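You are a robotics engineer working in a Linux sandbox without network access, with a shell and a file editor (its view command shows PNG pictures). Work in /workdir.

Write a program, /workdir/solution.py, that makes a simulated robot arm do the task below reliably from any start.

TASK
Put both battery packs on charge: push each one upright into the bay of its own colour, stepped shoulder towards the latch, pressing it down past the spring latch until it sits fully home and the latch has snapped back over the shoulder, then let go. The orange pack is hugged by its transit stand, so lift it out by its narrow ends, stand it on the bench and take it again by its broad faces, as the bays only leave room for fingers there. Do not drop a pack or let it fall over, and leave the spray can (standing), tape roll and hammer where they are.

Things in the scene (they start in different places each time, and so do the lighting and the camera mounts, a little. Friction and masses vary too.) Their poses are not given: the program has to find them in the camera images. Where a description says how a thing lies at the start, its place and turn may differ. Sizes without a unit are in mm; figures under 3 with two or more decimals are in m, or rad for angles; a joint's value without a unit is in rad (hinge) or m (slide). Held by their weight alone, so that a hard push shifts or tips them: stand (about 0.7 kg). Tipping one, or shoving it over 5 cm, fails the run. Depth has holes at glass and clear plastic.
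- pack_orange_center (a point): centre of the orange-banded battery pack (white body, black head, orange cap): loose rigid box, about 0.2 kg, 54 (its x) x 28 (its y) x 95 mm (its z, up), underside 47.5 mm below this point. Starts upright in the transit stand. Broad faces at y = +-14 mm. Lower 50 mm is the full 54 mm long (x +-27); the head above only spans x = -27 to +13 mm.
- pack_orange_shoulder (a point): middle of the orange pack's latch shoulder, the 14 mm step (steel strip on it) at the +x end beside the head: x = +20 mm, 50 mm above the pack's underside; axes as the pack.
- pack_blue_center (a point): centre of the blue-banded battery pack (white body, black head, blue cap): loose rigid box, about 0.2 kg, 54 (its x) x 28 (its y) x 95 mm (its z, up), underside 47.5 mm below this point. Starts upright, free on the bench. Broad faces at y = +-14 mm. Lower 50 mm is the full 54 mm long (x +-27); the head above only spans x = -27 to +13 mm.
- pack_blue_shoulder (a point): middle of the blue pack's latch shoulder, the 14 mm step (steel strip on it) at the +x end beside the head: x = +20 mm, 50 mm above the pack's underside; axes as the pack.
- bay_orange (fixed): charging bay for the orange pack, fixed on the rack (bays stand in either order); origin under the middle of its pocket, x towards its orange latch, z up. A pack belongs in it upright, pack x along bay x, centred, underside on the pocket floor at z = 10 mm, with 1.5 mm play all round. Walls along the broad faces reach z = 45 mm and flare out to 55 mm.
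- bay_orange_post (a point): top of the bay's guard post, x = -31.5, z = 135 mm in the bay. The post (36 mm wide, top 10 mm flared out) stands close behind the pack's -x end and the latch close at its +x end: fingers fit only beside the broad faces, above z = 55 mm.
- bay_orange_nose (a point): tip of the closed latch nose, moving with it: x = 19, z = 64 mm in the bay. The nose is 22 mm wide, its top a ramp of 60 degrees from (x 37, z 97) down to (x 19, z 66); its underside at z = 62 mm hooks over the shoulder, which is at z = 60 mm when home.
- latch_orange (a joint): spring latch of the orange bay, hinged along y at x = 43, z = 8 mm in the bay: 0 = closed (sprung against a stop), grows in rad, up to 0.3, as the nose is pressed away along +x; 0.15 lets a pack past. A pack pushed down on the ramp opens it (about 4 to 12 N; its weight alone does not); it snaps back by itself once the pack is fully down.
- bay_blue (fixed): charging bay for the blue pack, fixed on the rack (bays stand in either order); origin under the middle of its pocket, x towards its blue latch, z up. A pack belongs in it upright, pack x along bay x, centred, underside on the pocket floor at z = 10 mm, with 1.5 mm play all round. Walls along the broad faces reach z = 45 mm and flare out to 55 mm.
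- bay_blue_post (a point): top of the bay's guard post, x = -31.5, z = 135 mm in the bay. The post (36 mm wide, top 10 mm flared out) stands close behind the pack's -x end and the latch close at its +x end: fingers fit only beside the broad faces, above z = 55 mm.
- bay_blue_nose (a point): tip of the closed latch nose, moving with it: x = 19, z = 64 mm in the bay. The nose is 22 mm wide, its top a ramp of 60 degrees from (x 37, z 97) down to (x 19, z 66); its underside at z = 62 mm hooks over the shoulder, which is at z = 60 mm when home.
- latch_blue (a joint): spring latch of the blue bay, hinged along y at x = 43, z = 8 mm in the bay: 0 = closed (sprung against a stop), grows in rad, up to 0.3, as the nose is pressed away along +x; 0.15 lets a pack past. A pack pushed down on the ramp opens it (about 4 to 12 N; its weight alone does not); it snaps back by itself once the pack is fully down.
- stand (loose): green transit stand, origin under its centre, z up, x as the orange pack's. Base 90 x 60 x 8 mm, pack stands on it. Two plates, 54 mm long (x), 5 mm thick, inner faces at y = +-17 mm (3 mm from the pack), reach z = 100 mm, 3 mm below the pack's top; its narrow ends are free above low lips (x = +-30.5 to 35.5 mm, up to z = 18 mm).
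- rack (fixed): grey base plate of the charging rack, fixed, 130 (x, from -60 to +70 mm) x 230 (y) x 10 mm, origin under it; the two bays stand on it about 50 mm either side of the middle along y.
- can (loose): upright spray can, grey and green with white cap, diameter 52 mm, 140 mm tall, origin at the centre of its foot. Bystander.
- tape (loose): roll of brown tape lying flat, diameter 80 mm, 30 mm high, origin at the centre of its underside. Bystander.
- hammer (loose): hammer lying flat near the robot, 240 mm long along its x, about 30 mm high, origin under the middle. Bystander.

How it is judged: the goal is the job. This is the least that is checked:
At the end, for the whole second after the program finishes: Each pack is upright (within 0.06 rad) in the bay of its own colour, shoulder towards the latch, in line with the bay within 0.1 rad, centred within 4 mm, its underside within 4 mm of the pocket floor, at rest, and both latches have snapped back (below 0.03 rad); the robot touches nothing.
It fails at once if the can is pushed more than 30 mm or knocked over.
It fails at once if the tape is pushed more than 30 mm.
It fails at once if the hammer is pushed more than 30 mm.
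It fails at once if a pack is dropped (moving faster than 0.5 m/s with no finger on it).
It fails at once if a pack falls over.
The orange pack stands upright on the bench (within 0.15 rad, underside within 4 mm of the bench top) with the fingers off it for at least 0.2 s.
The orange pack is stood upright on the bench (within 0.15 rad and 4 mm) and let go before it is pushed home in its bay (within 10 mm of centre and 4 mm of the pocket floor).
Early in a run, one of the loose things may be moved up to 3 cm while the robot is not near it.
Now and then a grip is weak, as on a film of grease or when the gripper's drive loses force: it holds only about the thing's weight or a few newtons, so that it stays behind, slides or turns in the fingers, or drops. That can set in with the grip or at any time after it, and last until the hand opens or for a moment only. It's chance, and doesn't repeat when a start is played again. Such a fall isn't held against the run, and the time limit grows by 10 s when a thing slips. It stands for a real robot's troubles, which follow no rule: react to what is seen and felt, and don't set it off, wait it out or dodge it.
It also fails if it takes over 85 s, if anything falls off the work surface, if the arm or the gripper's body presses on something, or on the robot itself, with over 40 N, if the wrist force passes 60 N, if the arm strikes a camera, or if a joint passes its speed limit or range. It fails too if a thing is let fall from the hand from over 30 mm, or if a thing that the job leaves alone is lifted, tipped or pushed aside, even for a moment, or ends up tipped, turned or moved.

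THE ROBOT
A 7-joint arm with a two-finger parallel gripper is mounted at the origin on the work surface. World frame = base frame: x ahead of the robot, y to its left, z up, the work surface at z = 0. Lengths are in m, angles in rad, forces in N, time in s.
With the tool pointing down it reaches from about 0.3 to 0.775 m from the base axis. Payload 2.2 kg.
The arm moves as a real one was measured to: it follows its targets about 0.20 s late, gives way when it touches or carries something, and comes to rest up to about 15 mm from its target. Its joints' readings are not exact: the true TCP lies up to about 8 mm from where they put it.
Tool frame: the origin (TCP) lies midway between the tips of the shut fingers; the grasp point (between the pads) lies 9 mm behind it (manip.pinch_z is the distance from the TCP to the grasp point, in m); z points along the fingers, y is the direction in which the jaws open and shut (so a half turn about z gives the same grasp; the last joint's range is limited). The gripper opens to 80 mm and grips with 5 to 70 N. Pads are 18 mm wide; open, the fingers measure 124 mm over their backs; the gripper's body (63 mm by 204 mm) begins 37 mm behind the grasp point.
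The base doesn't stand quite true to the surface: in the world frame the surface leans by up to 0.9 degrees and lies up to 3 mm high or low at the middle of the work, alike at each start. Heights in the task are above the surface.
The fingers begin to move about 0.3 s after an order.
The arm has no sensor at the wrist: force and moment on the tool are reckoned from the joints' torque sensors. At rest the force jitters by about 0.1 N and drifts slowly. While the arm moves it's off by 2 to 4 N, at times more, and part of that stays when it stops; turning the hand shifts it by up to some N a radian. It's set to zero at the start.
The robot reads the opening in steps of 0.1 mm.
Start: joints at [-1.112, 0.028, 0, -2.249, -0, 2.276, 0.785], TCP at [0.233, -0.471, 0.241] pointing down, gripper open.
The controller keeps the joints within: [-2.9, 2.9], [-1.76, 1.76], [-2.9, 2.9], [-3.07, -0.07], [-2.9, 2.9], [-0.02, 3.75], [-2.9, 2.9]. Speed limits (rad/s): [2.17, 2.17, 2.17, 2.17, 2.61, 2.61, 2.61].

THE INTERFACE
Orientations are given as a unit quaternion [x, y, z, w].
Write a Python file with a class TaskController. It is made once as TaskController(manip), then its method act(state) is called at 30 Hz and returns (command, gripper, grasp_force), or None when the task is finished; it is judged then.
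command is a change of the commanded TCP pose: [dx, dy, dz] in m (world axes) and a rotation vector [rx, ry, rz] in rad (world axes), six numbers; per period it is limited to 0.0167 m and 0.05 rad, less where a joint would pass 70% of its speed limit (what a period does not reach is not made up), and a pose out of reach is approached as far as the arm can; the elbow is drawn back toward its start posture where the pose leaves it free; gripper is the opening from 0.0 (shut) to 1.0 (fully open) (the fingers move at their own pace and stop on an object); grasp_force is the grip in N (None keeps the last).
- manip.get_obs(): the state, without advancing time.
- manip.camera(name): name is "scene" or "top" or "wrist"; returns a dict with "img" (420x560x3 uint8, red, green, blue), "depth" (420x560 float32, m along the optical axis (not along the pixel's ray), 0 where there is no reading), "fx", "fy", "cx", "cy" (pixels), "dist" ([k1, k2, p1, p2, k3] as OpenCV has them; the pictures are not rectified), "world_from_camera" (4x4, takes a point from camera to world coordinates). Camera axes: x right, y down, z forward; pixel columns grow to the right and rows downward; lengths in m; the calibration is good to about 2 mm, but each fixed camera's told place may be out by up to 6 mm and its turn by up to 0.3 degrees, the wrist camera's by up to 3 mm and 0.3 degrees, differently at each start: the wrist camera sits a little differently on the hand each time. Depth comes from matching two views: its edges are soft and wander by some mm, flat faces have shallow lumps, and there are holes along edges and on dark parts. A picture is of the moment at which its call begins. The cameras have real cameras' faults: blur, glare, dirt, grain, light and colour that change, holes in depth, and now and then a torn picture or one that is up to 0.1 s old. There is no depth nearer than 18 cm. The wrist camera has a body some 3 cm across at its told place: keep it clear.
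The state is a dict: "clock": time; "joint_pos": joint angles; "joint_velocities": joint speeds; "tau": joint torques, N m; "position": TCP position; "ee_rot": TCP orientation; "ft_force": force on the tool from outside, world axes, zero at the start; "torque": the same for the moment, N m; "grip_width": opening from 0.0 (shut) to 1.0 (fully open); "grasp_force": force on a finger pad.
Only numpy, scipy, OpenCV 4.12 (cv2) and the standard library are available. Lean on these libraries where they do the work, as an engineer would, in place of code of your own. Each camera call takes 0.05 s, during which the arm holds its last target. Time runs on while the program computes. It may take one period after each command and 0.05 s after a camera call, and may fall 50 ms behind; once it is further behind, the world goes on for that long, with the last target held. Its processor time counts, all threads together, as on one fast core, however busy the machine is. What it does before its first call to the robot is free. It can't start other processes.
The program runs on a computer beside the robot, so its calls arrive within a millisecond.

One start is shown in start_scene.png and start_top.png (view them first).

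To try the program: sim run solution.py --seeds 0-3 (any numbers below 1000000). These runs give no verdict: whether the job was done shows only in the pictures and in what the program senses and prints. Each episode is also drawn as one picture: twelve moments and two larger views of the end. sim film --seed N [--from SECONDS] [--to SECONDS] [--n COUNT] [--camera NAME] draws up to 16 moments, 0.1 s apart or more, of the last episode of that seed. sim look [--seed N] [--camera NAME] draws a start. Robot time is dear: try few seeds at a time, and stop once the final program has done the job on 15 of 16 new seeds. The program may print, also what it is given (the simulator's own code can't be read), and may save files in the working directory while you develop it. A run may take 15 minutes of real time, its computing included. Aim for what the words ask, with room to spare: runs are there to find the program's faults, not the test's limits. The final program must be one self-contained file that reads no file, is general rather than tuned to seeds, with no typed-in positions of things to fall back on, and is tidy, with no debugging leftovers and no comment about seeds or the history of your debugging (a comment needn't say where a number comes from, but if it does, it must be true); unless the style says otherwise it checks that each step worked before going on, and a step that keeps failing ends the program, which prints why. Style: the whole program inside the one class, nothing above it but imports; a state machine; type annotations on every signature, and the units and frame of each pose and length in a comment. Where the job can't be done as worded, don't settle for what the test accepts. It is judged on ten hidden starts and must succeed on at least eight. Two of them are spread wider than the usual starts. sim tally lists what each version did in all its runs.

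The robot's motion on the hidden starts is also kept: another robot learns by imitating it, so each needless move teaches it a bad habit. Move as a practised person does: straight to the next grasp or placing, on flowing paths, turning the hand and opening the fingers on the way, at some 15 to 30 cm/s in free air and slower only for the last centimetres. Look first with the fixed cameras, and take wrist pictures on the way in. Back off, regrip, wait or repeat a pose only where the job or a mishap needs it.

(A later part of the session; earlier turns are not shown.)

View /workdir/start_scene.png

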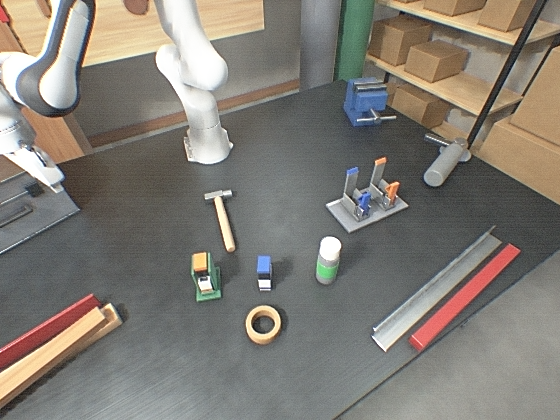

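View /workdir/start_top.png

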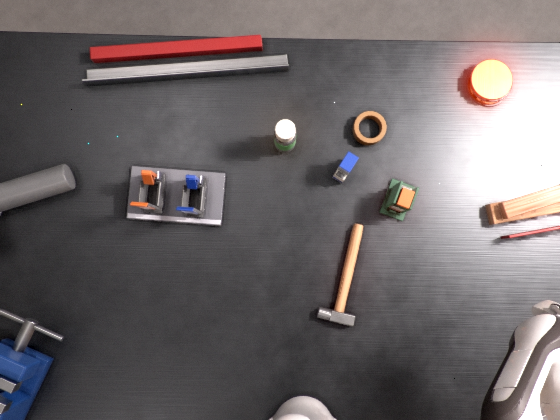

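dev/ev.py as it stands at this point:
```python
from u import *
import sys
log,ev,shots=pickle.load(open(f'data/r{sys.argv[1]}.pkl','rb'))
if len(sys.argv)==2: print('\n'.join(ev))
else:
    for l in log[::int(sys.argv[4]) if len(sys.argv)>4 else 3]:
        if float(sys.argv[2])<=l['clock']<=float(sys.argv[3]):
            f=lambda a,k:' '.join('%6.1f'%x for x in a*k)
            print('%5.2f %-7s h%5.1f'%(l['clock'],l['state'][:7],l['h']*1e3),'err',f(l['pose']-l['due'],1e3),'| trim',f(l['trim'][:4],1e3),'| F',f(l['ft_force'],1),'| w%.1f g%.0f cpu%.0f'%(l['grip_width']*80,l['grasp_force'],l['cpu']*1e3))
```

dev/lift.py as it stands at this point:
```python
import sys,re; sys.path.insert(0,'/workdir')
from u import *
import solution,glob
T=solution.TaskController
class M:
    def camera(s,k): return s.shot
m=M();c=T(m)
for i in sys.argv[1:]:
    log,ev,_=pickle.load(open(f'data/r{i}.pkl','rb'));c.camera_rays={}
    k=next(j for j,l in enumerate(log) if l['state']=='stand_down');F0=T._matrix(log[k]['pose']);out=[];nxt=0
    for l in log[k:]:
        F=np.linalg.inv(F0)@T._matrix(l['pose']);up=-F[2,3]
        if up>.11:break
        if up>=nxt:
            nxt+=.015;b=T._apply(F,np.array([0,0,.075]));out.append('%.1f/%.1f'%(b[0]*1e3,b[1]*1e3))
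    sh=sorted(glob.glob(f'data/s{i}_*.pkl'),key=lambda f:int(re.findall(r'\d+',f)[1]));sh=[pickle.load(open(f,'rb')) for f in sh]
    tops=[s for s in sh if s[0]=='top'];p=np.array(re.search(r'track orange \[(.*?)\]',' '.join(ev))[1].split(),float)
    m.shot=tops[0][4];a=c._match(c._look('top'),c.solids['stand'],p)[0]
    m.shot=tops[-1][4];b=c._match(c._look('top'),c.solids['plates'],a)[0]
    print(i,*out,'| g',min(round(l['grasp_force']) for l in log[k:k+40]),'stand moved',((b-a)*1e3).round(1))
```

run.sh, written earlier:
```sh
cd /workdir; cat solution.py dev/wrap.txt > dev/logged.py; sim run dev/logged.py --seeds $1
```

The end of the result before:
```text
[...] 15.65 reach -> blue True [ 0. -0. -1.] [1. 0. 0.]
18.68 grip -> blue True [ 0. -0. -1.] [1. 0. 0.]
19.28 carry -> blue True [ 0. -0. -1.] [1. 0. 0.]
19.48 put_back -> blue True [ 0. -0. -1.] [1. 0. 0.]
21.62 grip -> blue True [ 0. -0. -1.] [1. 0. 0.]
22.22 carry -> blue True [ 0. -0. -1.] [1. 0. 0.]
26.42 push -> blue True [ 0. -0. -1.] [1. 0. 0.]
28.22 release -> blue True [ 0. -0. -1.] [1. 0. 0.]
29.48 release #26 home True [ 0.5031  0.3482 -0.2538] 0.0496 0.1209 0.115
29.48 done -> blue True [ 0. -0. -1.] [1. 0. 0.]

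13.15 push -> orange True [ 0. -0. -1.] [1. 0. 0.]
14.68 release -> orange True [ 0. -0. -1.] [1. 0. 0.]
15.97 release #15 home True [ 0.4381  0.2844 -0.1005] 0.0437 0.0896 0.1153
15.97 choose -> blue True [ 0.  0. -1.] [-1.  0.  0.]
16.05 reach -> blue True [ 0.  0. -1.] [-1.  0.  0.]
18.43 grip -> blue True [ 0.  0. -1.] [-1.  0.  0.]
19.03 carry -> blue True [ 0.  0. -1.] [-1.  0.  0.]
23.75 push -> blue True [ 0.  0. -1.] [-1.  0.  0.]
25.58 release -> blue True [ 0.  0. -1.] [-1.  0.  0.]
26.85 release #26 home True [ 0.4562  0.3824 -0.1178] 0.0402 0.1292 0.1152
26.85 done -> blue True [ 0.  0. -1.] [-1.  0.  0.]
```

```bash
cd /workdir; python3 dev/ev.py 36 | grep -e track | cut -c1-120 | sed -n '1,2p;6,24p'; sim tally | tail -12 | cut -c1-200
```

```bash
cd /workdir; sim film --seed 24 --from 18.4 --to 21.4 --n 8 --camera scene
```

```text
1.83 reach #2 track orange [ 0.5641 -0.3034 -0.5318] 0.1301 lvl 0.0063 h 0.2458
1.98 reach #3 track orange [ 0.5649 -0.3037 -0.5197] 0.1471 lvl 0.0064 h 0.2379
3.50 grip #7 track can [ 0.6763 -0.0085 -2.5609] 0.1096 lvl -0.0028 h 0.0828
3.53 grip #7 track blue [ 0.6069  0.0058 -2.4776] 0.0891 lvl -0.0028 h 0.0819
11.65 carry #9 track bay_orange [0.6184 0.1725 0.0243] 0.0565 lvl 0.0038 h 0.2636
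11.80 carry #10 track bay_orange [0.6191 0.173  0.0201] 0.0598 lvl 0.004 h 0.26
11.95 carry #11 track bay_orange [0.6198 0.1729 0.0287] 0.0709 lvl 0.004 h 0.26
12.10 carry #12 track bay_orange [0.6203 0.1737 0.0243] 0.0785 lvl 0.004 h 0.257
12.25 carry #13 track bay_orange [0.6203 0.1737 0.0243] 0.1307 lvl 0.0039 h 0.2497
15.65 release #14 track can [ 0.6747 -0.0088 -2.5608] 0.1258 lvl -0.0034 h 0.0932
15.68 release #14 track blue [ 0.6057  0.0057 -2.5403] 0.135 lvl -0.0032 h 0.0932
16.83 reach #16 track blue [ 0.6252 -0.0037 -2.4371] 0.1085 lvl 0.0054 h 0.2368
16.98 reach #17 track blue [ 0.6244 -0.004  -2.4586] 0.1153 lvl 0.0055 h 0.2278
17.13 reach #18 track blue [ 0.624  -0.0039 -2.4577] 0.1154 lvl 0.0055 h 0.2265
17.28 reach #19 track blue [ 0.6236 -0.0042 -2.4491] 0.1368 lvl 0.0055 h 0.2255
17.43 reach #20 track blue [ 0.6232 -0.0037 -2.4596] 0.1321 lvl 0.0055 h 0.2173
17.58 reach #21 track blue [ 0.6229 -0.0035 -2.4633] 0.1204 lvl 0.0056 h 0.2033
22.80 carry #22 track bay_blue [0.6141 0.2688 0.0264] 0.0689 lvl 0.0035 h 0.2623
22.95 carry #23 track bay_blue [0.6142 0.2688 0.0241] 0.0514 lvl 0.0036 h 0.262
23.10 carry #24 track bay_blue [0.615  0.2685 0.0158] 0.0487 lvl 0.0036 h 0.2618
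23.25 carry #25 track bay_blue [0.6152 0.2682 0.0115] 0.0558 lvl 0.0036 h 0.2593
version 8, dev/logged.py: 8 runs, on seeds 2-9; peak wrist force 25 N, highest fall 0 mm, largest shift of a thing to be left alone 2 mm
version 9, dev/logged.py: 8 runs, on seeds 8-15; peak wrist force 17 N, highest fall 0 mm, largest shift of a thing to be left alone 3 mm
version 10, dev/logged.py: 4 runs, on seeds 16-19; peak wrist force 19 N, highest fall 0 mm, largest shift of a thing to be left alone 0 mm
version 11, dev/dropped.py: 4 runs, on seeds 20-23; peak wrist force 18 N, highest fall 129 mm, largest shift of a thing to be left alone 0 mm
version 12, dev/dropped.py: 3 runs, on seeds 20-21,23; peak wrist force 14 N, highest fall 129 mm, largest shift of a thing to be left alone 0 mm
version 13, dev/dropped.py: 3 runs, on seeds 20-21,23; peak wrist force 16 N, highest fall 149 mm, largest shift of a thing to be left alone 5 mm
version 14, dev/dropped.py: 2 runs, on seeds 20,23; peak wrist force 14 N, highest fall 145 mm, largest shift of a thing to be left alone 0 mm
version 15, dev/dropped.py: 2 runs, on seeds 24-25; peak wrist force 19 N, highest fall 74 mm, largest shift of a thing to be left alone 6 mm
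version 16, dev/dropped.py: 2 runs, on seeds 26-27; peak wrist force 17 N, highest fall 3 mm, largest shift of a thing to be left alone 0 mm
version 17, dev/dropped.py: 2 runs, on seeds 24,28; peak wrist force 15 N, highest fall 18 mm, largest shift of a thing to be left alone 2 mm
version 18, dev/dropped.py: 1 runs, on seeds 29; peak wrist force 17 N, highest fall 7 mm, largest shift of a thing to be left alone 0 mm
The program as it stands hasn't run.
```

```text
picture: /workdir/pics/part_4_24.png
```

View /workdir/pics/part_4_24.png

```bash
cd /workdir; python3 dev/lift.py 36 37 38 2>&1 | tail -3; cat solution.py | sed -n 1,520p
```

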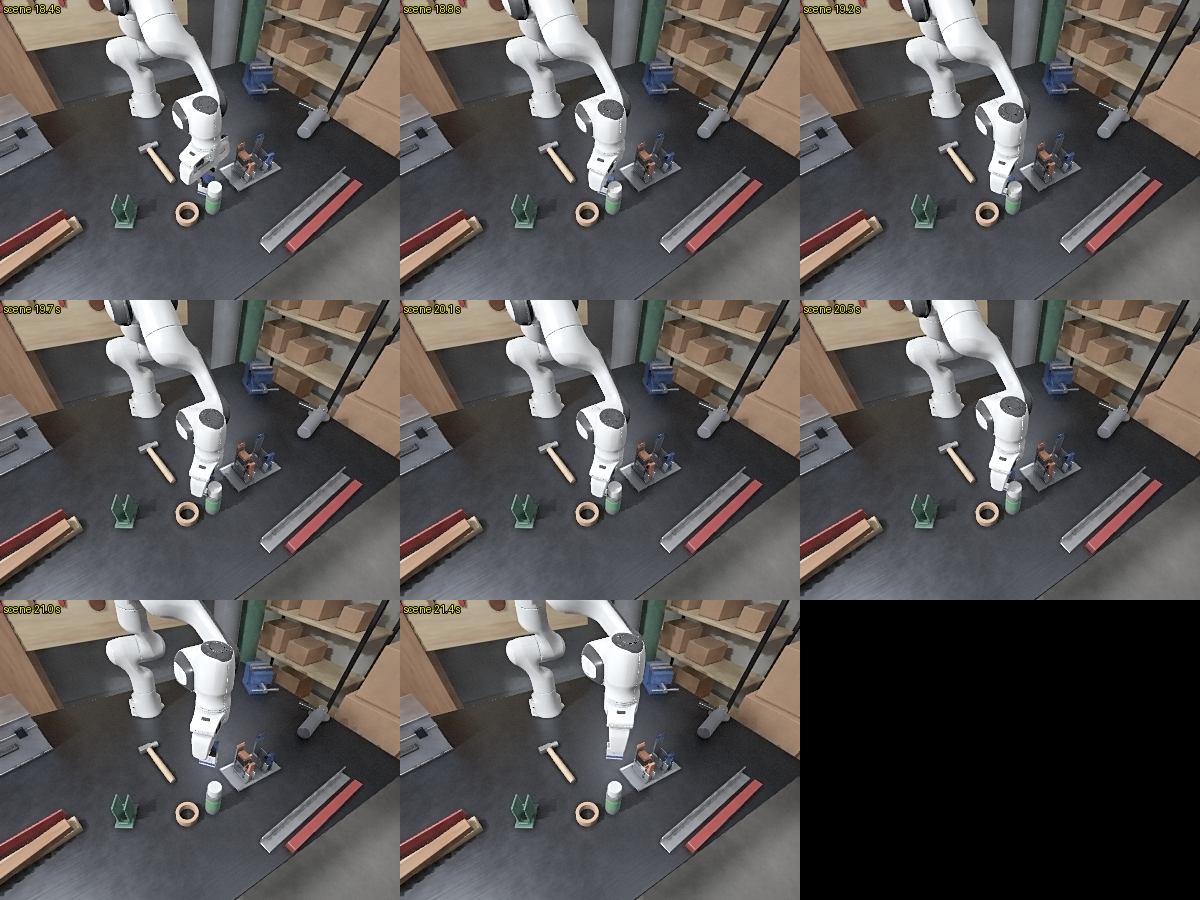

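```text
36 -0.0/-0.0 0.5/0.1 0.5/-0.9 0.3/-1.2 0.3/-1.1 0.2/-0.4 0.3/0.8 -0.4/2.6 | g 60 stand moved [ 2.7 -3.8 42.1]
37 0.0/0.0 0.9/-0.8 1.3/-2.3 1.7/-3.1 1.9/-2.9 2.0/-2.2 1.7/-1.3 -0.4/-0.2 | g 60 stand moved [ 1.6  0.3 68.6]
38 0.2/-0.0 -1.0/0.5 -0.2/0.1 0.4/-0.2 0.3/0.0 -0.3/0.6 -1.7/1.2 -5.4/0.0 | g 60 stand moved [ -1.2  -1.3 -31.8]
from collections import deque
from dataclasses import dataclass
from itertools import combinations, product
from typing import Any, Callable, Generator, Iterable, Optional, Sequence

import cv2
import numpy as np
from scipy.optimize import least_squares
from scipy.spatial import ConvexHull
from scipy.spatial.transform import Rotation


class TaskController:
    """Puts both battery packs on charge.

    A state machine: each state is a generator that yields once per control period and
    returns the name of the next state.

        survey -> choose -> reach -> grip -> carry -> push -> release -> choose ... -> done
        grip (narrow ends) -> stand_down -> regrip -> grip (broad faces)
        grip gone weak at lift-off -> put_back -> grip
        pack turned in the fingers or jammed -> stand_down -> search -> choose
        pack lost, missed or not home -> search -> choose
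        too many mishaps -> failed

    Things are found by rendering solid models and matching them to the depth pictures.
    The hand's path is a sum of overlapping smooth strokes, so it flows round corners and
    takes in corrections from the wrist camera without stopping.

    Units are m, rad, N and s unless a comment says mm. Frames and pose types:
      world   the base frame, as the joint readings give it
      bench   the world frame leaned and lifted onto the work surface seen in a picture
      tool    origin at the TCP, z along the fingers, y along the jaws' travel
      pack    origin in the middle of the underside, x towards the shoulder, z up
      place   [x, y, yaw] of an upright thing in the bench frame
      pose    [x, y, z, yaw, lean, roll] of the TCP in the world; no lean or roll is straight down
      a_from_b  4x4 transform that takes a point from frame b to frame a
    """

    Step = Generator[None, None, Any]

    # Pack, stand and bay (m).
    PACK_HEIGHT = 0.095
    PACK_LENGTH, PACK_WIDTH, HEAD_LENGTH = 0.054, 0.028, 0.040
    HEAD_X = -0.007  # middle of the head, pack frame
    STAND_FLOOR = 0.008  # underside of a pack in the stand, above the bench
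    BAY_FLOOR = 0.020  # underside of a pack that is home, above the bench
    BAY_OFFSET = 0.050  # each bay from the rack's middle, along the rack's y
    POST_RISE, RAMP_RISE = 0.125, 0.070  # where a pack's foot meets post and ramp, above the pocket floor

    # Hand (m, N).
    STROKE = 0.080  # full opening
    FINGER_GAP = 0.012  # between each pad and the pack on the way in and out
    GRASP_DEPTH = 0.020  # TCP below the top of the pack
    MAX_SHIFT = 0.008  # of the held pack's foot, beyond which it counts as turned
    GRIP_FORCE = 60.0
    MARGIN = 0.012  # room wanted between the hand and other things
    WRIST = 0.22  # behind the TCP
    LEANED_REACH, REACH = 0.46, 0.70  # wrist from the base axis: least with a far-leaned hand, and most
    YAW_RANGE = (-1.90, 3.47)  # hand yaw minus the bearing of the TCP that suits the last joint (rad)

    # Motion.
    SPEED, TURN_RATE, ACCELERATION = 0.20, 0.90, 1.1  # mean m/s, mean rad/s, peak m/s^2
    LAG = (0.10, 0.16, 0.22, 0.28, 0.34)  # the arm is at the mean of what it was told this long ago (s)
    MAX_TRIM = (0.04, 0.04, 0.04, 0.5, 0.3, 0.3)  # per axis of the pose
    TRAVEL_Z = 0.26  # TCP above the bench between places: a held pack clears posts and can (m)
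    SEAT_FORCE, JAM_FORCE = 12.0, 28.0  # N, upward on the tool

    # Seeing.
    NEAREST_DEPTH = 0.18  # m, along the optical axis
    MAP_CELL, MAP_CORNER, MAP_SHAPE = 0.005, (0.15, -0.65), (140, 260)  # m, bench x y, cells

    MAX_MISHAPS = 5  # per pack

    @dataclass
    class Solid:
        """A union of convex parts, in the thing's own frame (m)."""

        planes: np.ndarray  # parts x faces x [outward normal, offset]
        corners: np.ndarray  # n x 3
        skin: np.ndarray  # n x 3, points on the edges and faces
        top: np.ndarray  # middle of the top face

    @dataclass
    class View:
        """One picture, levelled to the bench seen in it."""

        camera: str
        shot: dict
        world_from_bench: np.ndarray
        bench_from_camera: np.ndarray
        rays: np.ndarray  # rows x columns x 3, bench frame, per m of depth
        points: np.ndarray  # rows x columns x 3, bench frame (m)
        valid: np.ndarray  # pixels with a depth that isn't of the arm or the held pack
        near: np.ndarray  # pixels too near for a depth

    @dataclass
    class Grasp:
        """How the hand takes a pack."""

        pack_from_tool: np.ndarray
        width: float  # between the pads (m)
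        fits_bay: bool  # upright and by the broad faces
        stands_it: bool = True  # the hand can hold the pack upright on the bench with it

    @dataclass
    class Rest:
        """How a pack stands or lies at its place."""

        support: str  # "stand", "bench" or "bay"
        underside: float = 0.0  # above the bench (m)
        posture: str = "upright"

    def __init__(self, manip: Any) -> None:
        self.manip = manip
        self.postures = self._build_postures()
        self.solids = self._build_solids()
        self.camera_rays: dict[str, np.ndarray] = {}

        self.places: dict[str, np.ndarray] = {}  # every tall thing, by name
        self.taken = np.ones(self.MAP_SHAPE, bool)  # bench cells not known to be free
        self.world_from_bench = np.eye(4)  # as the wrist camera last saw it
        self.to_do = ["orange", "blue"]
        self.pack = "orange"  # the one being worked on
        self.rests = {"orange": self.Rest("stand", self.STAND_FLOOR), "blue": self.Rest("bench")}
        self.mishaps = {"orange": 0, "blue": 0}
        self.grasp = self._grasp(True, 0.0)
        self.holding = False
        self.shift = np.zeros(3)  # held pack as seen, from where the grasp puts it; tool frame (m)

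        self.obs: dict = {}
        self.pose = np.zeros(6)  # measured
        self.goal = np.zeros(6)  # where the strokes under way will end
        self.sent = np.zeros(6)  # the pose the arm has been told
        self.trim = np.zeros(6)  # added to the path to make up for friction and sag
        self.trimming = np.ones(6)  # 0 on the axes left free to give way
        self.strokes: list[tuple[float, float, np.ndarray]] = []  # start (s), duration (s), change of pose
        self.path_end = 0.0  # when the last stroke ends (s)
        self.rising = 0.0  # 1 if the path last went up, -1 if down
        self.past: deque = deque(maxlen=20)  # (time, pose told)
        self.forces: deque = deque(maxlen=4)  # upward force on the tool (N)
        self.opening = self.STROKE  # ordered (m)

        self.states: dict[str, Callable[[], TaskController.Step]] = {
            "survey": self._survey, "choose": self._choose, "reach": self._reach, "grip": self._grip,
            "stand_down": self._stand_down, "regrip": self._regrip, "carry": self._carry,
            "push": self._push, "release": self._release, "put_back": self._put_back, "search": self._search,
        }
        self.state = "survey"
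        self.running = self._survey()

    def act(self, state: dict) -> Optional[tuple[np.ndarray, float, float]]:
        """Runs the current state for one period."""
        self._sense(state)
        while True:
            try:
                next(self.running)
                return self._servo(), self.opening / self.STROKE, self.GRIP_FORCE
            except StopIteration as ended:
                self.state = ended.value
                if self.state in ("done", "failed"):
                    return None
                self.running = self.states[self.state]()

    # ------------------------------------------------------------------ states

    def _survey(self) -> Step:
        """Finds everything with the fixed cameras."""
        for _ in range(3):
            top, scene = self._look("top"), self._look("scene")
            if top and scene and self._find_all(top, scene):
                self._update_map(top)
                return "choose"
            yield
        return self._fail("the fixed cameras don't show the rack, the can and both packs")

    def _choose(self) -> Step:
        """Picks the next pack and the grasp for it."""
        if not self.to_do:
            print("Both packs are home and latched.")
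            return "done"
        plans = {pack: self._plan_grasp(pack) for pack in self.to_do}
        self.pack = max(self.to_do, key=lambda pack: min(plans[pack][1], self.MARGIN / 2))
        self.grasp, room = plans[self.pack]
        if room <= 0.0:
            return self._fail(f"there is no room for the hand at the {self.pack} pack")
        yield
        return "reach"

    def _reach(self) -> Step:
        """Brings the open fingers round the pack, homing in with the wrist camera."""
        pack, rest, model = self.pack, self.rests[self.pack], self._model(self.pack)
        lying = rest.posture != "upright"
        top = rest.underside + self.solids[rest.posture].top[2]
        planned_for = self.places[pack]

        def target() -> np.ndarray:
            nonlocal planned_for
            moved = self.places[pack] - planned_for
            if np.hypot(*moved[:2]) > 0.018 or abs(self._wrap(moved[2])) > 0.5:
                planned_for = self.places[pack]
                self.grasp, _ = self._plan_grasp(pack)
            self.opening = self.grasp.width + 2 * self.FINGER_GAP
            if lying:  # the camera needs the hand upright
                return self._pose_for(self._pack_frame(pack, 0.18)) * [1, 1, 1, 1, 0, 0]
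            return self._pose_for(self._pack_frame(pack))

        yield from self._travel(target(), max(top + 0.14, 0.23))
        if not (yield from self._home_in(pack, model, target, 0.10, top + 0.09)):
            return self._mishap("the wrist camera doesn't find it", "search")
        if rest.support != "bench":
            self.places["stand" if rest.support == "stand" else "bay_" + pack] = self.places[pack].copy()
        if lying:
            self._move(self._pose_for(self._pack_frame(pack, 0.07)), speed=0.10)
            yield from self._until(lambda: self._nearly_above(0.01, 0.1), 3.0)
            self._move(self._pose_for(self._pack_frame(pack)), speed=0.05)
        if not (yield from self._sink_to(top, 0.006, 0.05)):
            return self._mishap("the arm doesn't line up with it", "search")
        unloaded = self._force()
        yield from self._until(lambda: self._force() - unloaded > 10.0 or not self.strokes, 3.0)
        if self._force() - unloaded > 10.0:
            self._halt()
            return self._mishap("the fingers met something on the way down", "search")
        return "grip"

    def _grip(self) -> Step:
        """Shuts the fingers and checks that the pack is firmly between them."""
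        yield from self._until(lambda: self._lined_up(0.003, 0.05), 0.8)
        self.opening = 0.0
        if not self.grasp.fits_bay:
            yield from self._look_again()
        yield from self._until(lambda: not self._weak(), 1.2)
        if abs(self._width() - self.grasp.width) > 0.004:
            return self._mishap("the fingers missed it", "search")
        self.holding, self.shift = True, np.zeros(3)
        if self._weak():
            return self._mishap("the grip is weak", "put_back")
        if not self.grasp.fits_bay:
            return "stand_down"
        return "push" if self.rests[self.pack].support == "bay" else "carry"

    def _stand_down(self) -> Step:
        """Stands the held pack on a free piece of bench, or lays it there if the grasp can't, and lets go."""
        pack = self.pack
        rest = self.Rest("bench") if self.grasp.stands_it else self.rests[pack]
        spot = self._free_spot(rest.posture)
        if spot is None:
            return self._fail("there is no free place on the bench")
        bench_from_pack = self._frame(spot, 0.0) @ self.postures[rest.posture]
        if not (yield from self._travel(self._pose_for(bench_from_pack), self._carry_height(spot))):
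            return self._slipped()
        view = self._look("wrist")
        if view and abs(self.goal[4]) < 0.5:
            self.world_from_bench = view.world_from_bench
            self._update_map(view)
            if self._room_on_bench()[self._cells(spot[:2])] < self.PACK_LENGTH / 2 + self.MARGIN:
                return self._mishap("the place chosen for it is taken", "stand_down")
        yield from self._lower(bench_from_pack)
        if self._lost():
            return self._slipped()
        as_planned = not self.grasp.fits_bay and self.rests[pack].posture == "upright"
        self.places[pack], self.rests[pack] = spot, rest
        if not (yield from self._let_go(self.STROKE)):
            return self._fail("the fingers don't open")
        if not self.grasp.stands_it:
            return self._mishap("it had to be moved before it could be stood up", "search")
        return "regrip" if as_planned else "search"

    def _regrip(self) -> Step:
        """Turns the open hand round the standing pack's head to face its broad sides."""
        self.grasp, _ = self._plan_grasp(self.pack)
        self._move(self._pose_for(self._pack_frame(self.pack)))
        yield from self._until(lambda: self._left()[3] < 0.25, 4.0)
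        self.opening = self.grasp.width + 2 * self.FINGER_GAP
        yield from self._until(lambda: not self.strokes, 2.0)
        return "grip"

    def _carry(self) -> Step:
        """Takes the pack to its bay and lowers it between post and latch."""
        bay = "bay_" + self.pack

        def target() -> np.ndarray:  # just short of home, and a little towards the latch, away from the post
            return self._pose_for(self._frame(self._offset(self.places[bay], 0.001, 0.0), self.BAY_FLOOR + 0.008))

        if not (yield from self._travel(target(), self.TRAVEL_Z)):
            return self._slipped()
        seen = yield from self._home_in(bay, self.solids["bay"], target, 0.058, self.TRAVEL_Z - 0.025)
        if self._lost():
            return self._slipped()
        if np.linalg.norm(self.shift) > self.MAX_SHIFT:
            return self._mishap("it turned in the fingers", "stand_down")
        foot = self.BAY_FLOOR + self.grasp.pack_from_tool[2, 3]
        if not (seen and (yield from self._sink_to(foot + self.POST_RISE, 0.006, 0.058))
                and (yield from self._sink_to(foot + self.RAMP_RISE, 0.004, 0.05))):
            return self._mishap("it isn't lined up with its bay", "carry")
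        return "push"

    def _push(self) -> Step:
        """Presses the pack past the latch until the pocket floor pushes back."""
        bay = self.places["bay_" + self.pack]
        home = self._pose_for(self._frame(bay, self.BAY_FLOOR))
        unloaded = self._force()
        self.trimming[2] = 0.0

        def stopped() -> bool:
            to_go = self.pose[2] - home[2]
            if to_go < 0.045:  # between the walls, which now do the steering
                self.trimming[:] = 0.0
            limit = self.SEAT_FORCE if to_go < 0.002 else self.JAM_FORCE
            return self._force() - unloaded > limit or to_go < -0.006 or self._lost()

        self._move(home + 0.008 * self._up(), speed=0.05)
        yield from self._until(lambda: stopped() or self._left()[2] < 0.020, 3.0)
        if not stopped():
            self._move(home - 0.030 * self._up(), speed=0.030)
            yield from self._until(lambda: stopped() or self._settled(), 3.0)
        self._halt()
        self.places[self.pack], self.rests[self.pack] = bay.copy(), self.Rest("bay", self.BAY_FLOOR)
        if self._lost():
            return self._slipped()
        if self.pose[2] > home[2] + self.GRASP_DEPTH:  # more than it can have slid in the fingers
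            return self._mishap("it jammed in the bay", "stand_down")
        return "release"

    def _release(self) -> Step:
        """Lets go, and checks on the way up that the pack is home and the latch shut."""
        if not (yield from self._let_go(self.PACK_WIDTH + 2 * self.FINGER_GAP)):
            return self._fail("the fingers don't open")
        self._rise(self.TRAVEL_Z - 0.02)
        for following in set(self.to_do) - {self.pack}:  # start towards it, so that the path needn't stop
            yield from self._look_again()
            self.grasp, _ = self._plan_grasp(following)
            across = self._pose_for(self._pack_frame(following)) * [1, 1, 0, 1, 1, 1] + [0, 0, self.goal[2], 0, 0, 0]
            if (yield from self._until(lambda: self._height() > 0.125 and self._way_is_clear(across), 1.5)):
                self._move(across)
        yield from self._until(lambda: self._height() > self.BAY_FLOOR + self.PACK_HEIGHT + 0.085, 2.0)
        for _ in range(3):
            view = self._look("wrist")
            if view and self._is_home(view):
                self.to_do.remove(self.pack)
                return "choose"
            yield
        return self._mishap("it isn't home and latched", "search")

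    def _put_back(self) -> Step:
        """Sets a weakly held pack back where it was taken from, for a fresh grip."""
        yield from self._until(lambda: self._lost() or self._settled(), 1.0)
        if not self._lost():
            yield from self._lower(self._pack_frame(self.pack))
        if self._lost():
            return "search"
        if not (yield from self._let_go(self.grasp.width + 2 * self.FINGER_GAP)):
            return self._fail("the fingers don't open")
        self._move(self._pose_for(self._pack_frame(self.pack)), speed=0.045)
        yield from self._until(lambda: not self.strokes, 2.0)
        return "grip"

    def _search(self) -> Step:
        """Rises with open fingers and finds where the pack has got to."""
        self.holding = False
        self.opening = max(self.opening, self.grasp.width + 2 * self.FINGER_GAP)
        yield from self._until(lambda: self.obs["grasp_force"] < 1.0, 1.0)
        over_bay = np.linalg.norm(self.goal[:2] - self.places["bay_" + self.pack][:2]) < 0.08
        height = max(self._height(), 0.31 if over_bay else 0.23)
        self._rise(height)
        if abs(self.goal[4]) > 0.1:
            yield from self._until(lambda: self._height() > 0.16, 2.0)
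            self._move(self.goal * [1, 1, 1, 1, 0, 0])
        yield from self._until(lambda: self._height() > height - 0.02 and self._nearly_above(0.01, 0.1), 3.0)
        for camera in ("wrist", "scene", "top") * 4:
            view = self._look(camera)
            if view and self._find_pack(view):
                self._update_map(view)
                return "choose"
            yield
        return self._fail(f"the {self.pack} pack is nowhere it can be taken from")

    def _slipped(self) -> str:
        if self._lost():
            return self._mishap("it slipped out of the fingers", "search")
        return self._mishap("the grip went weak", "put_back")

    def _mishap(self, what: str, remedy: str) -> str:
        """Stops the path after a step that didn't work, and goes on to the remedy state unless that keeps happening."""
        print(f"{self.obs['clock']:.1f} s, {self.pack} pack: {what}.")
        self._brake()
        self.mishaps[self.pack] += 1
        if self.mishaps[self.pack] > self.MAX_MISHAPS:
            return self._fail(f"the {self.pack} pack keeps going wrong; last, {what}")
        return remedy

    def _fail(self, why: str) -> str:
        print(f"Stopped: {why}.")
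        return "failed"

    # ------------------------------------------------------------------ moves shared by the states

    def _travel(self, target: np.ndarray, height: float) -> Step:
        """Arcs to above the target pose, height (m) over the bench, and returns when nearly there.

        The sideways stroke starts as soon as it would clear everything. False if the grip on a held
        pack goes weak before that, or the pack is lost.
        """
        taken_from = self._pose_for(self._pack_frame(self.pack))
        lifting_off = self.holding and np.linalg.norm(taken_from[:3] - self.goal[:3]) < 0.01

        def slipping() -> bool:
            return self._lost() or (lifting_off and self._weak())

        self._rise(height, 0.10 if lifting_off and self.rests[self.pack].support != "bench" else self.SPEED)
        across = np.r_[target[:2], self.goal[2], target[3:]]
        yield from self._until(lambda: slipping() or self._way_is_clear(across), 2.5)
        if slipping():
            return False
        self._move(across)
        yield from self._until(lambda: self._lost() or self._nearly_above(0.05, 0.3), 8.0)
        return not self._lost()

    def _lower(self, bench_from_pack: np.ndarray) -> Step:
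        """Lowers the held pack to the frame, until its support is felt to take the weight or the pack is lost."""
        down = self._pose_for(bench_from_pack)
        if self.goal[2] > down[2] + 0.014:
            self._move(down + 0.014 * self._up(), speed=0.17)
            yield from self._until(lambda: self._lost() or self._left()[2] < 0.020, 3.0)
        unloaded = self._force()
        self.trimming[2] = 0.0

        def touching() -> bool:
            return self._force() - unloaded > (3.0 if self.pose[2] < down[2] + 0.001 else 7.0)

        if not self._lost():
            self._move(down - 0.008 * self._up(), speed=0.025)
            yield from self._until(lambda: self._lost() or touching() or self._settled(), 3.0)
        self._halt()

    def _let_go(self, opening: float) -> Step:
        """Opens the fingers (m); True once they are off the pack."""
        self.holding, self.opening = False, opening
        off = yield from self._until(lambda: self._width() > self.grasp.width + 0.008, 1.5)
        self.trimming[:] = 1.0
        return off

    def _home_in(self, name: str, model: Solid, target: Callable[[], np.ndarray], speed: float, lowest: float) -> Step:
        """Sets off down to the target pose at a mean speed (m/s) while wrist pictures refine the named thing's place.

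        Pictures are taken while the TCP is over lowest (m above the bench). Some are torn or old,
        so the result is True only once the latest ones agree.
        """
        sightings: list[np.ndarray] = []  # place, then the bench's height at it (m)
        shifts: list[np.ndarray] = []
        agreed = False
        for _ in range(12):
            view = self._look("wrist")
            place = self._track(view, model, self.places[name], name) if view else None
            if place is not None:
                level = view.world_from_bench[2] @ [*place[:2], 0.0, 1.0]
                sightings.append(np.r_[place, level])
                agreed = any(np.all(np.abs(sightings[-1] - earlier) < [0.0025, 0.0025, 0.04, 0.003])
                             for earlier in sightings[-3:-1])
                if agreed or len(sightings) == 1:
                    self.places[name], self.world_from_bench = place, view.world_from_bench
            if view and self.holding:
                shifts.append(self._held_shift(view))
                self.shift = np.median(shifts[-3:], axis=0)
            if self._lost() or (len(shifts) > 2 and np.linalg.norm(self.shift) > self.MAX_SHIFT):
                return False
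            if sightings:
                end = target()
                self._move(end + self._up() * (self.goal[2] - end[2]))  # onto the line first, and briskly
                self._move(end, speed)
            for _ in range(3):  # a picture holds up the path, so leave it some periods to flow
                yield
            if self._height() < lowest or (agreed and len(sightings) > 2 and self._lined_up(0.008, 0.1)):
                break
        return agreed

    def _sink_to(self, height: float, tolerance: float, speed: float) -> Step:
        """Lets the descent under way run until the TCP is about to reach the height (m above the bench).

        If the hand is then off its line by more than the tolerance (m), holds the descent until it
        isn't, and goes on at the mean speed (m/s). False if it never lines up.
        """
        goal = self.goal.copy()
        level = self.pose[2] - self._height() + height
        yield from self._until(lambda: self._planned(self.obs["clock"])[2] < level + 0.008 or not self.strokes, 4.0)
        if self._lined_up(tolerance, 15 * tolerance):
            return True
        self.goal[2] = self._planned(self.obs["clock"])[2]
        for _, _, change in self.strokes:
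            change[2] = 0.0
        if not (yield from self._until(lambda: self._lined_up(tolerance, 15 * tolerance), 3.0)):
            return False
        self._move(goal, speed)
        return True

    def _look_again(self) -> Step:
        """Follows loose things that may have been moved, as far as the top camera sees them."""
        yield
        view = self._look("top")
        if view is None:
            return
        self._update_map(view)
        for name in ["can"] + [pack for pack in self.to_do if pack != self.pack]:
            yield
            place = self._track(view, self.solids["can"] if name == "can" else self._model(name), self.places[name], name)
            if place is not None:
                self.places[name] = place
                if name == "orange" and self.rests[name].support == "stand":
                    self.places["stand"] = place.copy()

    def _until(self, condition: Callable[[], bool], timeout: float) -> Step:
        """Waits for the condition; False if the timeout (s) comes first."""
        end = self.obs["clock"] + timeout
        while not condition():
            if self.obs["clock"] > end:
                return False
            yield
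        return True

    # ------------------------------------------------------------------ planning
```

```bash
cd /workdir && wc -l solution.py && sed -n 1,420p solution.py
```

```bash
cd /workdir && sed -n 420,830p solution.py
```

```bash
cd /workdir && sed -n 830,1300p solution.py; cat dev/wrap.txt; cat dev/run.sh
```

```text
1203 solution.py
from collections import deque
from dataclasses import dataclass
from itertools import combinations, product
from typing import Any, Callable, Generator, Iterable, Optional, Sequence

import cv2
import numpy as np
from scipy.optimize import least_squares
from scipy.spatial import ConvexHull
from scipy.spatial.transform import Rotation


class TaskController:
    """Puts both battery packs on charge.

    A state machine: each state is a generator that yields once per control period and
    returns the name of the next state.

        survey -> choose -> reach -> grip -> carry -> push -> release -> choose ... -> done
        grip (narrow ends) -> stand_down -> regrip -> grip (broad faces)
        grip gone weak at lift-off -> put_back -> grip
        pack turned in the fingers or jammed -> stand_down -> search -> choose
        pack lost, missed or not home -> search -> choose
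        too many mishaps -> failed

    Things are found by rendering solid models and matching them to the depth pictures.
    The hand's path is a sum of overlapping smooth strokes, so it flows round corners and
    takes in corrections from the wrist camera without stopping.

    Units are m, rad, N and s unless a comment says mm. Frames and pose types:
      world   the base frame, as the joint readings give it
      bench   the world frame leaned and lifted onto the work surface seen in a picture
      tool    origin at the TCP, z along the fingers, y along the jaws' travel
      pack    origin in the middle of the underside, x towards the shoulder, z up
      place   [x, y, yaw] of an upright thing in the bench frame
      pose    [x, y, z, yaw, lean, roll] of the TCP in the world; no lean or roll is straight down
      a_from_b  4x4 transform that takes a point from frame b to frame a
    """

    Step = Generator[None, None, Any]

    # Pack, stand and bay (m).
    PACK_HEIGHT = 0.095
    PACK_LENGTH, PACK_WIDTH, HEAD_LENGTH = 0.054, 0.028, 0.040
    HEAD_X = -0.007  # middle of the head, pack frame
    STAND_FLOOR = 0.008  # underside of a pack in the stand, above the bench
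    BAY_FLOOR = 0.020  # underside of a pack that is home, above the bench
    BAY_OFFSET = 0.050  # each bay from the rack's middle, along the rack's y
    POST_RISE, RAMP_RISE = 0.125, 0.070  # where a pack's foot meets post and ramp, above the pocket floor

    # Hand (m, N).
    STROKE = 0.080  # full opening
    FINGER_GAP = 0.012  # between each pad and the pack on the way in and out
    GRASP_DEPTH = 0.020  # TCP below the top of the pack
    MAX_SHIFT = 0.008  # of the held pack's foot, beyond which it counts as turned
    GRIP_FORCE = 60.0
    MARGIN = 0.012  # room wanted between the hand and other things
    WRIST = 0.22  # behind the TCP
    LEANED_REACH, REACH = 0.46, 0.70  # wrist from the base axis: least with a far-leaned hand, and most
    YAW_RANGE = (-1.90, 3.47)  # hand yaw minus the bearing of the TCP that suits the last joint (rad)

    # Motion.
    SPEED, TURN_RATE, ACCELERATION = 0.20, 0.90, 1.1  # mean m/s, mean rad/s, peak m/s^2
    LAG = (0.10, 0.16, 0.22, 0.28, 0.34)  # the arm is at the mean of what it was told this long ago (s)
    MAX_TRIM = (0.04, 0.04, 0.04, 0.5, 0.3, 0.3)  # per axis of the pose
    TRAVEL_Z = 0.26  # TCP above the bench between places: a held pack clears posts and can (m)
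    SEAT_FORCE, JAM_FORCE = 12.0, 28.0  # N, upward on the tool

    # Seeing.
    NEAREST_DEPTH = 0.18  # m, along the optical axis
    MAP_CELL, MAP_CORNER, MAP_SHAPE = 0.005, (0.15, -0.65), (140, 260)  # m, bench x y, cells

    MAX_MISHAPS = 5  # per pack

    @dataclass
    class Solid:
        """A union of convex parts, in the thing's own frame (m)."""

        planes: np.ndarray  # parts x faces x [outward normal, offset]
        corners: np.ndarray  # n x 3
        skin: np.ndarray  # n x 3, points on the edges and faces
        top: np.ndarray  # middle of the top face

    @dataclass
    class View:
        """One picture, levelled to the bench seen in it."""

        camera: str
        shot: dict
        world_from_bench: np.ndarray
        bench_from_camera: np.ndarray
        rays: np.ndarray  # rows x columns x 3, bench frame, per m of depth
        points: np.ndarray  # rows x columns x 3, bench frame (m)
        valid: np.ndarray  # pixels with a depth that isn't of the arm or the held pack
        near: np.ndarray  # pixels too near for a depth

    @dataclass
    class Grasp:
        """How the hand takes a pack."""

        pack_from_tool: np.ndarray
        width: float  # between the pads (m)
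        fits_bay: bool  # upright and by the broad faces
        stands_it: bool = True  # the hand can hold the pack upright on the bench with it

    @dataclass
    class Rest:
        """How a pack stands or lies at its place."""

        support: str  # "stand", "bench" or "bay"
        underside: float = 0.0  # above the bench (m)
        posture: str = "upright"

    def __init__(self, manip: Any) -> None:
        self.manip = manip
        self.postures = self._build_postures()
        self.solids = self._build_solids()
        self.camera_rays: dict[str, np.ndarray] = {}

        self.places: dict[str, np.ndarray] = {}  # every tall thing, by name
        self.taken = np.ones(self.MAP_SHAPE, bool)  # bench cells not known to be free
        self.world_from_bench = np.eye(4)  # as the wrist camera last saw it
        self.to_do = ["orange", "blue"]
        self.pack = "orange"  # the one being worked on
        self.rests = {"orange": self.Rest("stand", self.STAND_FLOOR), "blue": self.Rest("bench")}
        self.mishaps = {"orange": 0, "blue": 0}
        self.grasp = self._grasp(True, 0.0)
        self.holding = False
        self.shift = np.zeros(3)  # held pack as seen, from where the grasp puts it; tool frame (m)

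        self.obs: dict = {}
        self.pose = np.zeros(6)  # measured
        self.goal = np.zeros(6)  # where the strokes under way will end
        self.sent = np.zeros(6)  # the pose the arm has been told
        self.trim = np.zeros(6)  # added to the path to make up for friction and sag
        self.trimming = np.ones(6)  # 0 on the axes left free to give way
        self.strokes: list[tuple[float, float, np.ndarray]] = []  # start (s), duration (s), change of pose
        self.path_end = 0.0  # when the last stroke ends (s)
        self.rising = 0.0  # 1 if the path last went up, -1 if down
        self.past: deque = deque(maxlen=20)  # (time, pose told)
        self.forces: deque = deque(maxlen=4)  # upward force on the tool (N)
        self.opening = self.STROKE  # ordered (m)

        self.states: dict[str, Callable[[], TaskController.Step]] = {
            "survey": self._survey, "choose": self._choose, "reach": self._reach, "grip": self._grip,
            "stand_down": self._stand_down, "regrip": self._regrip, "carry": self._carry,
            "push": self._push, "release": self._release, "put_back": self._put_back, "search": self._search,
        }
        self.state = "survey"
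        self.running = self._survey()

    def act(self, state: dict) -> Optional[tuple[np.ndarray, float, float]]:
        """Runs the current state for one period."""
        self._sense(state)
        while True:
            try:
                next(self.running)
                return self._servo(), self.opening / self.STROKE, self.GRIP_FORCE
            except StopIteration as ended:
                self.state = ended.value
                if self.state in ("done", "failed"):
                    return None
                self.running = self.states[self.state]()

    # ------------------------------------------------------------------ states

    def _survey(self) -> Step:
        """Finds everything with the fixed cameras."""
        for _ in range(3):
            top, scene = self._look("top"), self._look("scene")
            if top and scene and self._find_all(top, scene):
                self._update_map(top)
                return "choose"
            yield
        return self._fail("the fixed cameras don't show the rack, the can and both packs")

    def _choose(self) -> Step:
        """Picks the next pack and the grasp for it."""
        if not self.to_do:
            print("Both packs are home and latched.")
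            return "done"
        plans = {pack: self._plan_grasp(pack) for pack in self.to_do}
        self.pack = max(self.to_do, key=lambda pack: min(plans[pack][1], self.MARGIN / 2))
        self.grasp, room = plans[self.pack]
        if room <= 0.0:
            return self._fail(f"there is no room for the hand at the {self.pack} pack")
        yield
        return "reach"

    def _reach(self) -> Step:
        """Brings the open fingers round the pack, homing in with the wrist camera."""
        pack, rest, model = self.pack, self.rests[self.pack], self._model(self.pack)
        lying = rest.posture != "upright"
        top = rest.underside + self.solids[rest.posture].top[2]
        planned_for = self.places[pack]

        def target() -> np.ndarray:
            nonlocal planned_for
            moved = self.places[pack] - planned_for
            if np.hypot(*moved[:2]) > 0.018 or abs(self._wrap(moved[2])) > 0.5:
                planned_for = self.places[pack]
                self.grasp, _ = self._plan_grasp(pack)
            self.opening = self.grasp.width + 2 * self.FINGER_GAP
            if lying:  # the camera needs the hand upright
                return self._pose_for(self._pack_frame(pack, 0.18)) * [1, 1, 1, 1, 0, 0]
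            return self._pose_for(self._pack_frame(pack))

        yield from self._travel(target(), max(top + 0.14, 0.23))
        if not (yield from self._home_in(pack, model, target, 0.10, top + 0.09)):
            return self._mishap("the wrist camera doesn't find it", "search")
        if rest.support != "bench":
            self.places["stand" if rest.support == "stand" else "bay_" + pack] = self.places[pack].copy()
        if lying:
            self._move(self._pose_for(self._pack_frame(pack, 0.07)), speed=0.10)
            yield from self._until(lambda: self._nearly_above(0.01, 0.1), 3.0)
            self._move(self._pose_for(self._pack_frame(pack)), speed=0.05)
        if not (yield from self._sink_to(top, 0.006, 0.05)):
            return self._mishap("the arm doesn't line up with it", "search")
        unloaded = self._force()
        yield from self._until(lambda: self._force() - unloaded > 10.0 or not self.strokes, 3.0)
        if self._force() - unloaded > 10.0:
            self._halt()
            return self._mishap("the fingers met something on the way down", "search")
        return "grip"

    def _grip(self) -> Step:
        """Shuts the fingers and checks that the pack is firmly between them."""
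        yield from self._until(lambda: self._lined_up(0.003, 0.05), 0.8)
        self.opening = 0.0
        if not self.grasp.fits_bay:
            yield from self._look_again()
        yield from self._until(lambda: not self._weak(), 1.2)
        if abs(self._width() - self.grasp.width) > 0.004:
            return self._mishap("the fingers missed it", "search")
        self.holding, self.shift = True, np.zeros(3)
        if self._weak():
            return self._mishap("the grip is weak", "put_back")
        if not self.grasp.fits_bay:
            return "stand_down"
        return "push" if self.rests[self.pack].support == "bay" else "carry"

    def _stand_down(self) -> Step:
        """Stands the held pack on a free piece of bench, or lays it there if the grasp can't, and lets go."""
        pack = self.pack
        rest = self.Rest("bench") if self.grasp.stands_it else self.rests[pack]
        spot = self._free_spot(rest.posture)
        if spot is None:
            return self._fail("there is no free place on the bench")
        bench_from_pack = self._frame(spot, 0.0) @ self.postures[rest.posture]
        if not (yield from self._travel(self._pose_for(bench_from_pack), self._carry_height(spot))):
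            return self._slipped()
        view = self._look("wrist")
        if view and abs(self.goal[4]) < 0.5:
            self.world_from_bench = view.world_from_bench
            self._update_map(view)
            if self._room_on_bench()[self._cells(spot[:2])] < self.PACK_LENGTH / 2 + self.MARGIN:
                return self._mishap("the place chosen for it is taken", "stand_down")
        yield from self._lower(bench_from_pack)
        if self._lost():
            return self._slipped()
        as_planned = not self.grasp.fits_bay and self.rests[pack].posture == "upright"
        self.places[pack], self.rests[pack] = spot, rest
        if not (yield from self._let_go(self.STROKE)):
            return self._fail("the fingers don't open")
        if not self.grasp.stands_it:
            return self._mishap("it had to be moved before it could be stood up", "search")
        return "regrip" if as_planned else "search"

    def _regrip(self) -> Step:
        """Turns the open hand round the standing pack's head to face its broad sides."""
        self.grasp, _ = self._plan_grasp(self.pack)
        self._move(self._pose_for(self._pack_frame(self.pack)))
        yield from self._until(lambda: self._left()[3] < 0.25, 4.0)
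        self.opening = self.grasp.width + 2 * self.FINGER_GAP
        yield from self._until(lambda: not self.strokes, 2.0)
        return "grip"

    def _carry(self) -> Step:
        """Takes the pack to its bay and lowers it between post and latch."""
        bay = "bay_" + self.pack

        def target() -> np.ndarray:  # just short of home, and a little towards the latch, away from the post
            return self._pose_for(self._frame(self._offset(self.places[bay], 0.001, 0.0), self.BAY_FLOOR + 0.008))

        if not (yield from self._travel(target(), self.TRAVEL_Z)):
            return self._slipped()
        seen = yield from self._home_in(bay, self.solids["bay"], target, 0.058, self.TRAVEL_Z - 0.025)
        if self._lost():
            return self._slipped()
        if np.linalg.norm(self.shift) > self.MAX_SHIFT:
            return self._mishap("it turned in the fingers", "stand_down")
        foot = self.BAY_FLOOR + self.grasp.pack_from_tool[2, 3]
        if not (seen and (yield from self._sink_to(foot + self.POST_RISE, 0.006, 0.058))
                and (yield from self._sink_to(foot + self.RAMP_RISE, 0.004, 0.05))):
            return self._mishap("it isn't lined up with its bay", "carry")
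        return "push"

    def _push(self) -> Step:
        """Presses the pack past the latch until the pocket floor pushes back."""
        bay = self.places["bay_" + self.pack]
        home = self._pose_for(self._frame(bay, self.BAY_FLOOR))
        unloaded = self._force()
        self.trimming[2] = 0.0

        def stopped() -> bool:
            to_go = self.pose[2] - home[2]
            if to_go < 0.045:  # between the walls, which now do the steering
                self.trimming[:] = 0.0
            limit = self.SEAT_FORCE if to_go < 0.002 else self.JAM_FORCE
            return self._force() - unloaded > limit or to_go < -0.006 or self._lost()

        self._move(home + 0.008 * self._up(), speed=0.05)
        yield from self._until(lambda: stopped() or self._left()[2] < 0.020, 3.0)
        if not stopped():
            self._move(home - 0.030 * self._up(), speed=0.030)
            yield from self._until(lambda: stopped() or self._settled(), 3.0)
        self._halt()
        self.places[self.pack], self.rests[self.pack] = bay.copy(), self.Rest("bay", self.BAY_FLOOR)
        if self._lost():
            return self._slipped()
        if self.pose[2] > home[2] + self.GRASP_DEPTH:  # more than it can have slid in the fingers
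            return self._mishap("it jammed in the bay", "stand_down")
        return "release"

    def _release(self) -> Step:
        """Lets go, and checks on the way up that the pack is home and the latch shut."""
        if not (yield from self._let_go(self.PACK_WIDTH + 2 * self.FINGER_GAP)):
            return self._fail("the fingers don't open")
        self._rise(self.TRAVEL_Z - 0.02)
        for following in set(self.to_do) - {self.pack}:  # start towards it, so that the path needn't stop
            yield from self._look_again()
            self.grasp, _ = self._plan_grasp(following)
            across = self._pose_for(self._pack_frame(following)) * [1, 1, 0, 1, 1, 1] + [0, 0, self.goal[2], 0, 0, 0]
            if (yield from self._until(lambda: self._height() > 0.125 and self._way_is_clear(across), 1.5)):
                self._move(across)
        yield from self._until(lambda: self._height() > self.BAY_FLOOR + self.PACK_HEIGHT + 0.085, 2.0)
        for _ in range(3):
            view = self._look("wrist")
            if view and self._is_home(view):
                self.to_do.remove(self.pack)
                return "choose"
            yield
        return self._mishap("it isn't home and latched", "search")

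    def _put_back(self) -> Step:
        """Sets a weakly held pack back where it was taken from, for a fresh grip."""
        yield from self._until(lambda: self._lost() or self._settled(), 1.0)
        if not self._lost():
            yield from self._lower(self._pack_frame(self.pack))
        if self._lost():
            return "search"
        if not (yield from self._let_go(self.grasp.width + 2 * self.FINGER_GAP)):
            return self._fail("the fingers don't open")
        self._move(self._pose_for(self._pack_frame(self.pack)), speed=0.045)
        yield from self._until(lambda: not self.strokes, 2.0)
        return "grip"

    def _search(self) -> Step:
        """Rises with open fingers and finds where the pack has got to."""
        self.holding = False
        self.opening = max(self.opening, self.grasp.width + 2 * self.FINGER_GAP)
        yield from self._until(lambda: self.obs["grasp_force"] < 1.0, 1.0)
        over_bay = np.linalg.norm(self.goal[:2] - self.places["bay_" + self.pack][:2]) < 0.08
        height = max(self._height(), 0.31 if over_bay else 0.23)
        self._rise(height)
        if abs(self.goal[4]) > 0.1:
            yield from self._until(lambda: self._height() > 0.16, 2.0)
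            self._move(self.goal * [1, 1, 1, 1, 0, 0])
        yield from self._until(lambda: self._height() > height - 0.02 and self._nearly_above(0.01, 0.1), 3.0)
        for camera in ("wrist", "scene", "top") * 4:
            view = self._look(camera)
            if view and self._find_pack(view):
                self._update_map(view)
                return "choose"
            yield
        return self._fail(f"the {self.pack} pack is nowhere it can be taken from")

    def _slipped(self) -> str:
        if self._lost():
            return self._mishap("it slipped out of the fingers", "search")
        return self._mishap("the grip went weak", "put_back")

    def _mishap(self, what: str, remedy: str) -> str:
        """Stops the path after a step that didn't work, and goes on to the remedy state unless that keeps happening."""
        print(f"{self.obs['clock']:.1f} s, {self.pack} pack: {what}.")
        self._brake()
        self.mishaps[self.pack] += 1
        if self.mishaps[self.pack] > self.MAX_MISHAPS:
            return self._fail(f"the {self.pack} pack keeps going wrong; last, {what}")
        return remedy

    def _fail(self, why: str) -> str:
        print(f"Stopped: {why}.")
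        return "failed"

    # ------------------------------------------------------------------ moves shared by the states

    def _travel(self, target: np.ndarray, height: float) -> Step:
        """Arcs to above the target pose, height (m) over the bench, and returns when nearly there.

        The sideways stroke starts as soon as it would clear everything. False if the grip on a held
        pack goes weak before that, or the pack is lost.
        """
        taken_from = self._pose_for(self._pack_frame(self.pack))
        lifting_off = self.holding and np.linalg.norm(taken_from[:3] - self.goal[:3]) < 0.01

        def slipping() -> bool:
            return self._lost() or (lifting_off and self._weak())

        self._rise(height, 0.10 if lifting_off and self.rests[self.pack].support != "bench" else self.SPEED)
        across = np.r_[target[:2], self.goal[2], target[3:]]
        yield from self._until(lambda: slipping() or self._way_is_clear(across), 2.5)
        if slipping():
            return False
        self._move(across)
        yield from self._until(lambda: self._lost() or self._nearly_above(0.05, 0.3), 8.0)
        return not self._lost()

    def _lower(self, bench_from_pack: np.ndarray) -> Step:
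        """Lowers the held pack to the frame, until its support is felt to take the weight or the pack is lost."""
```

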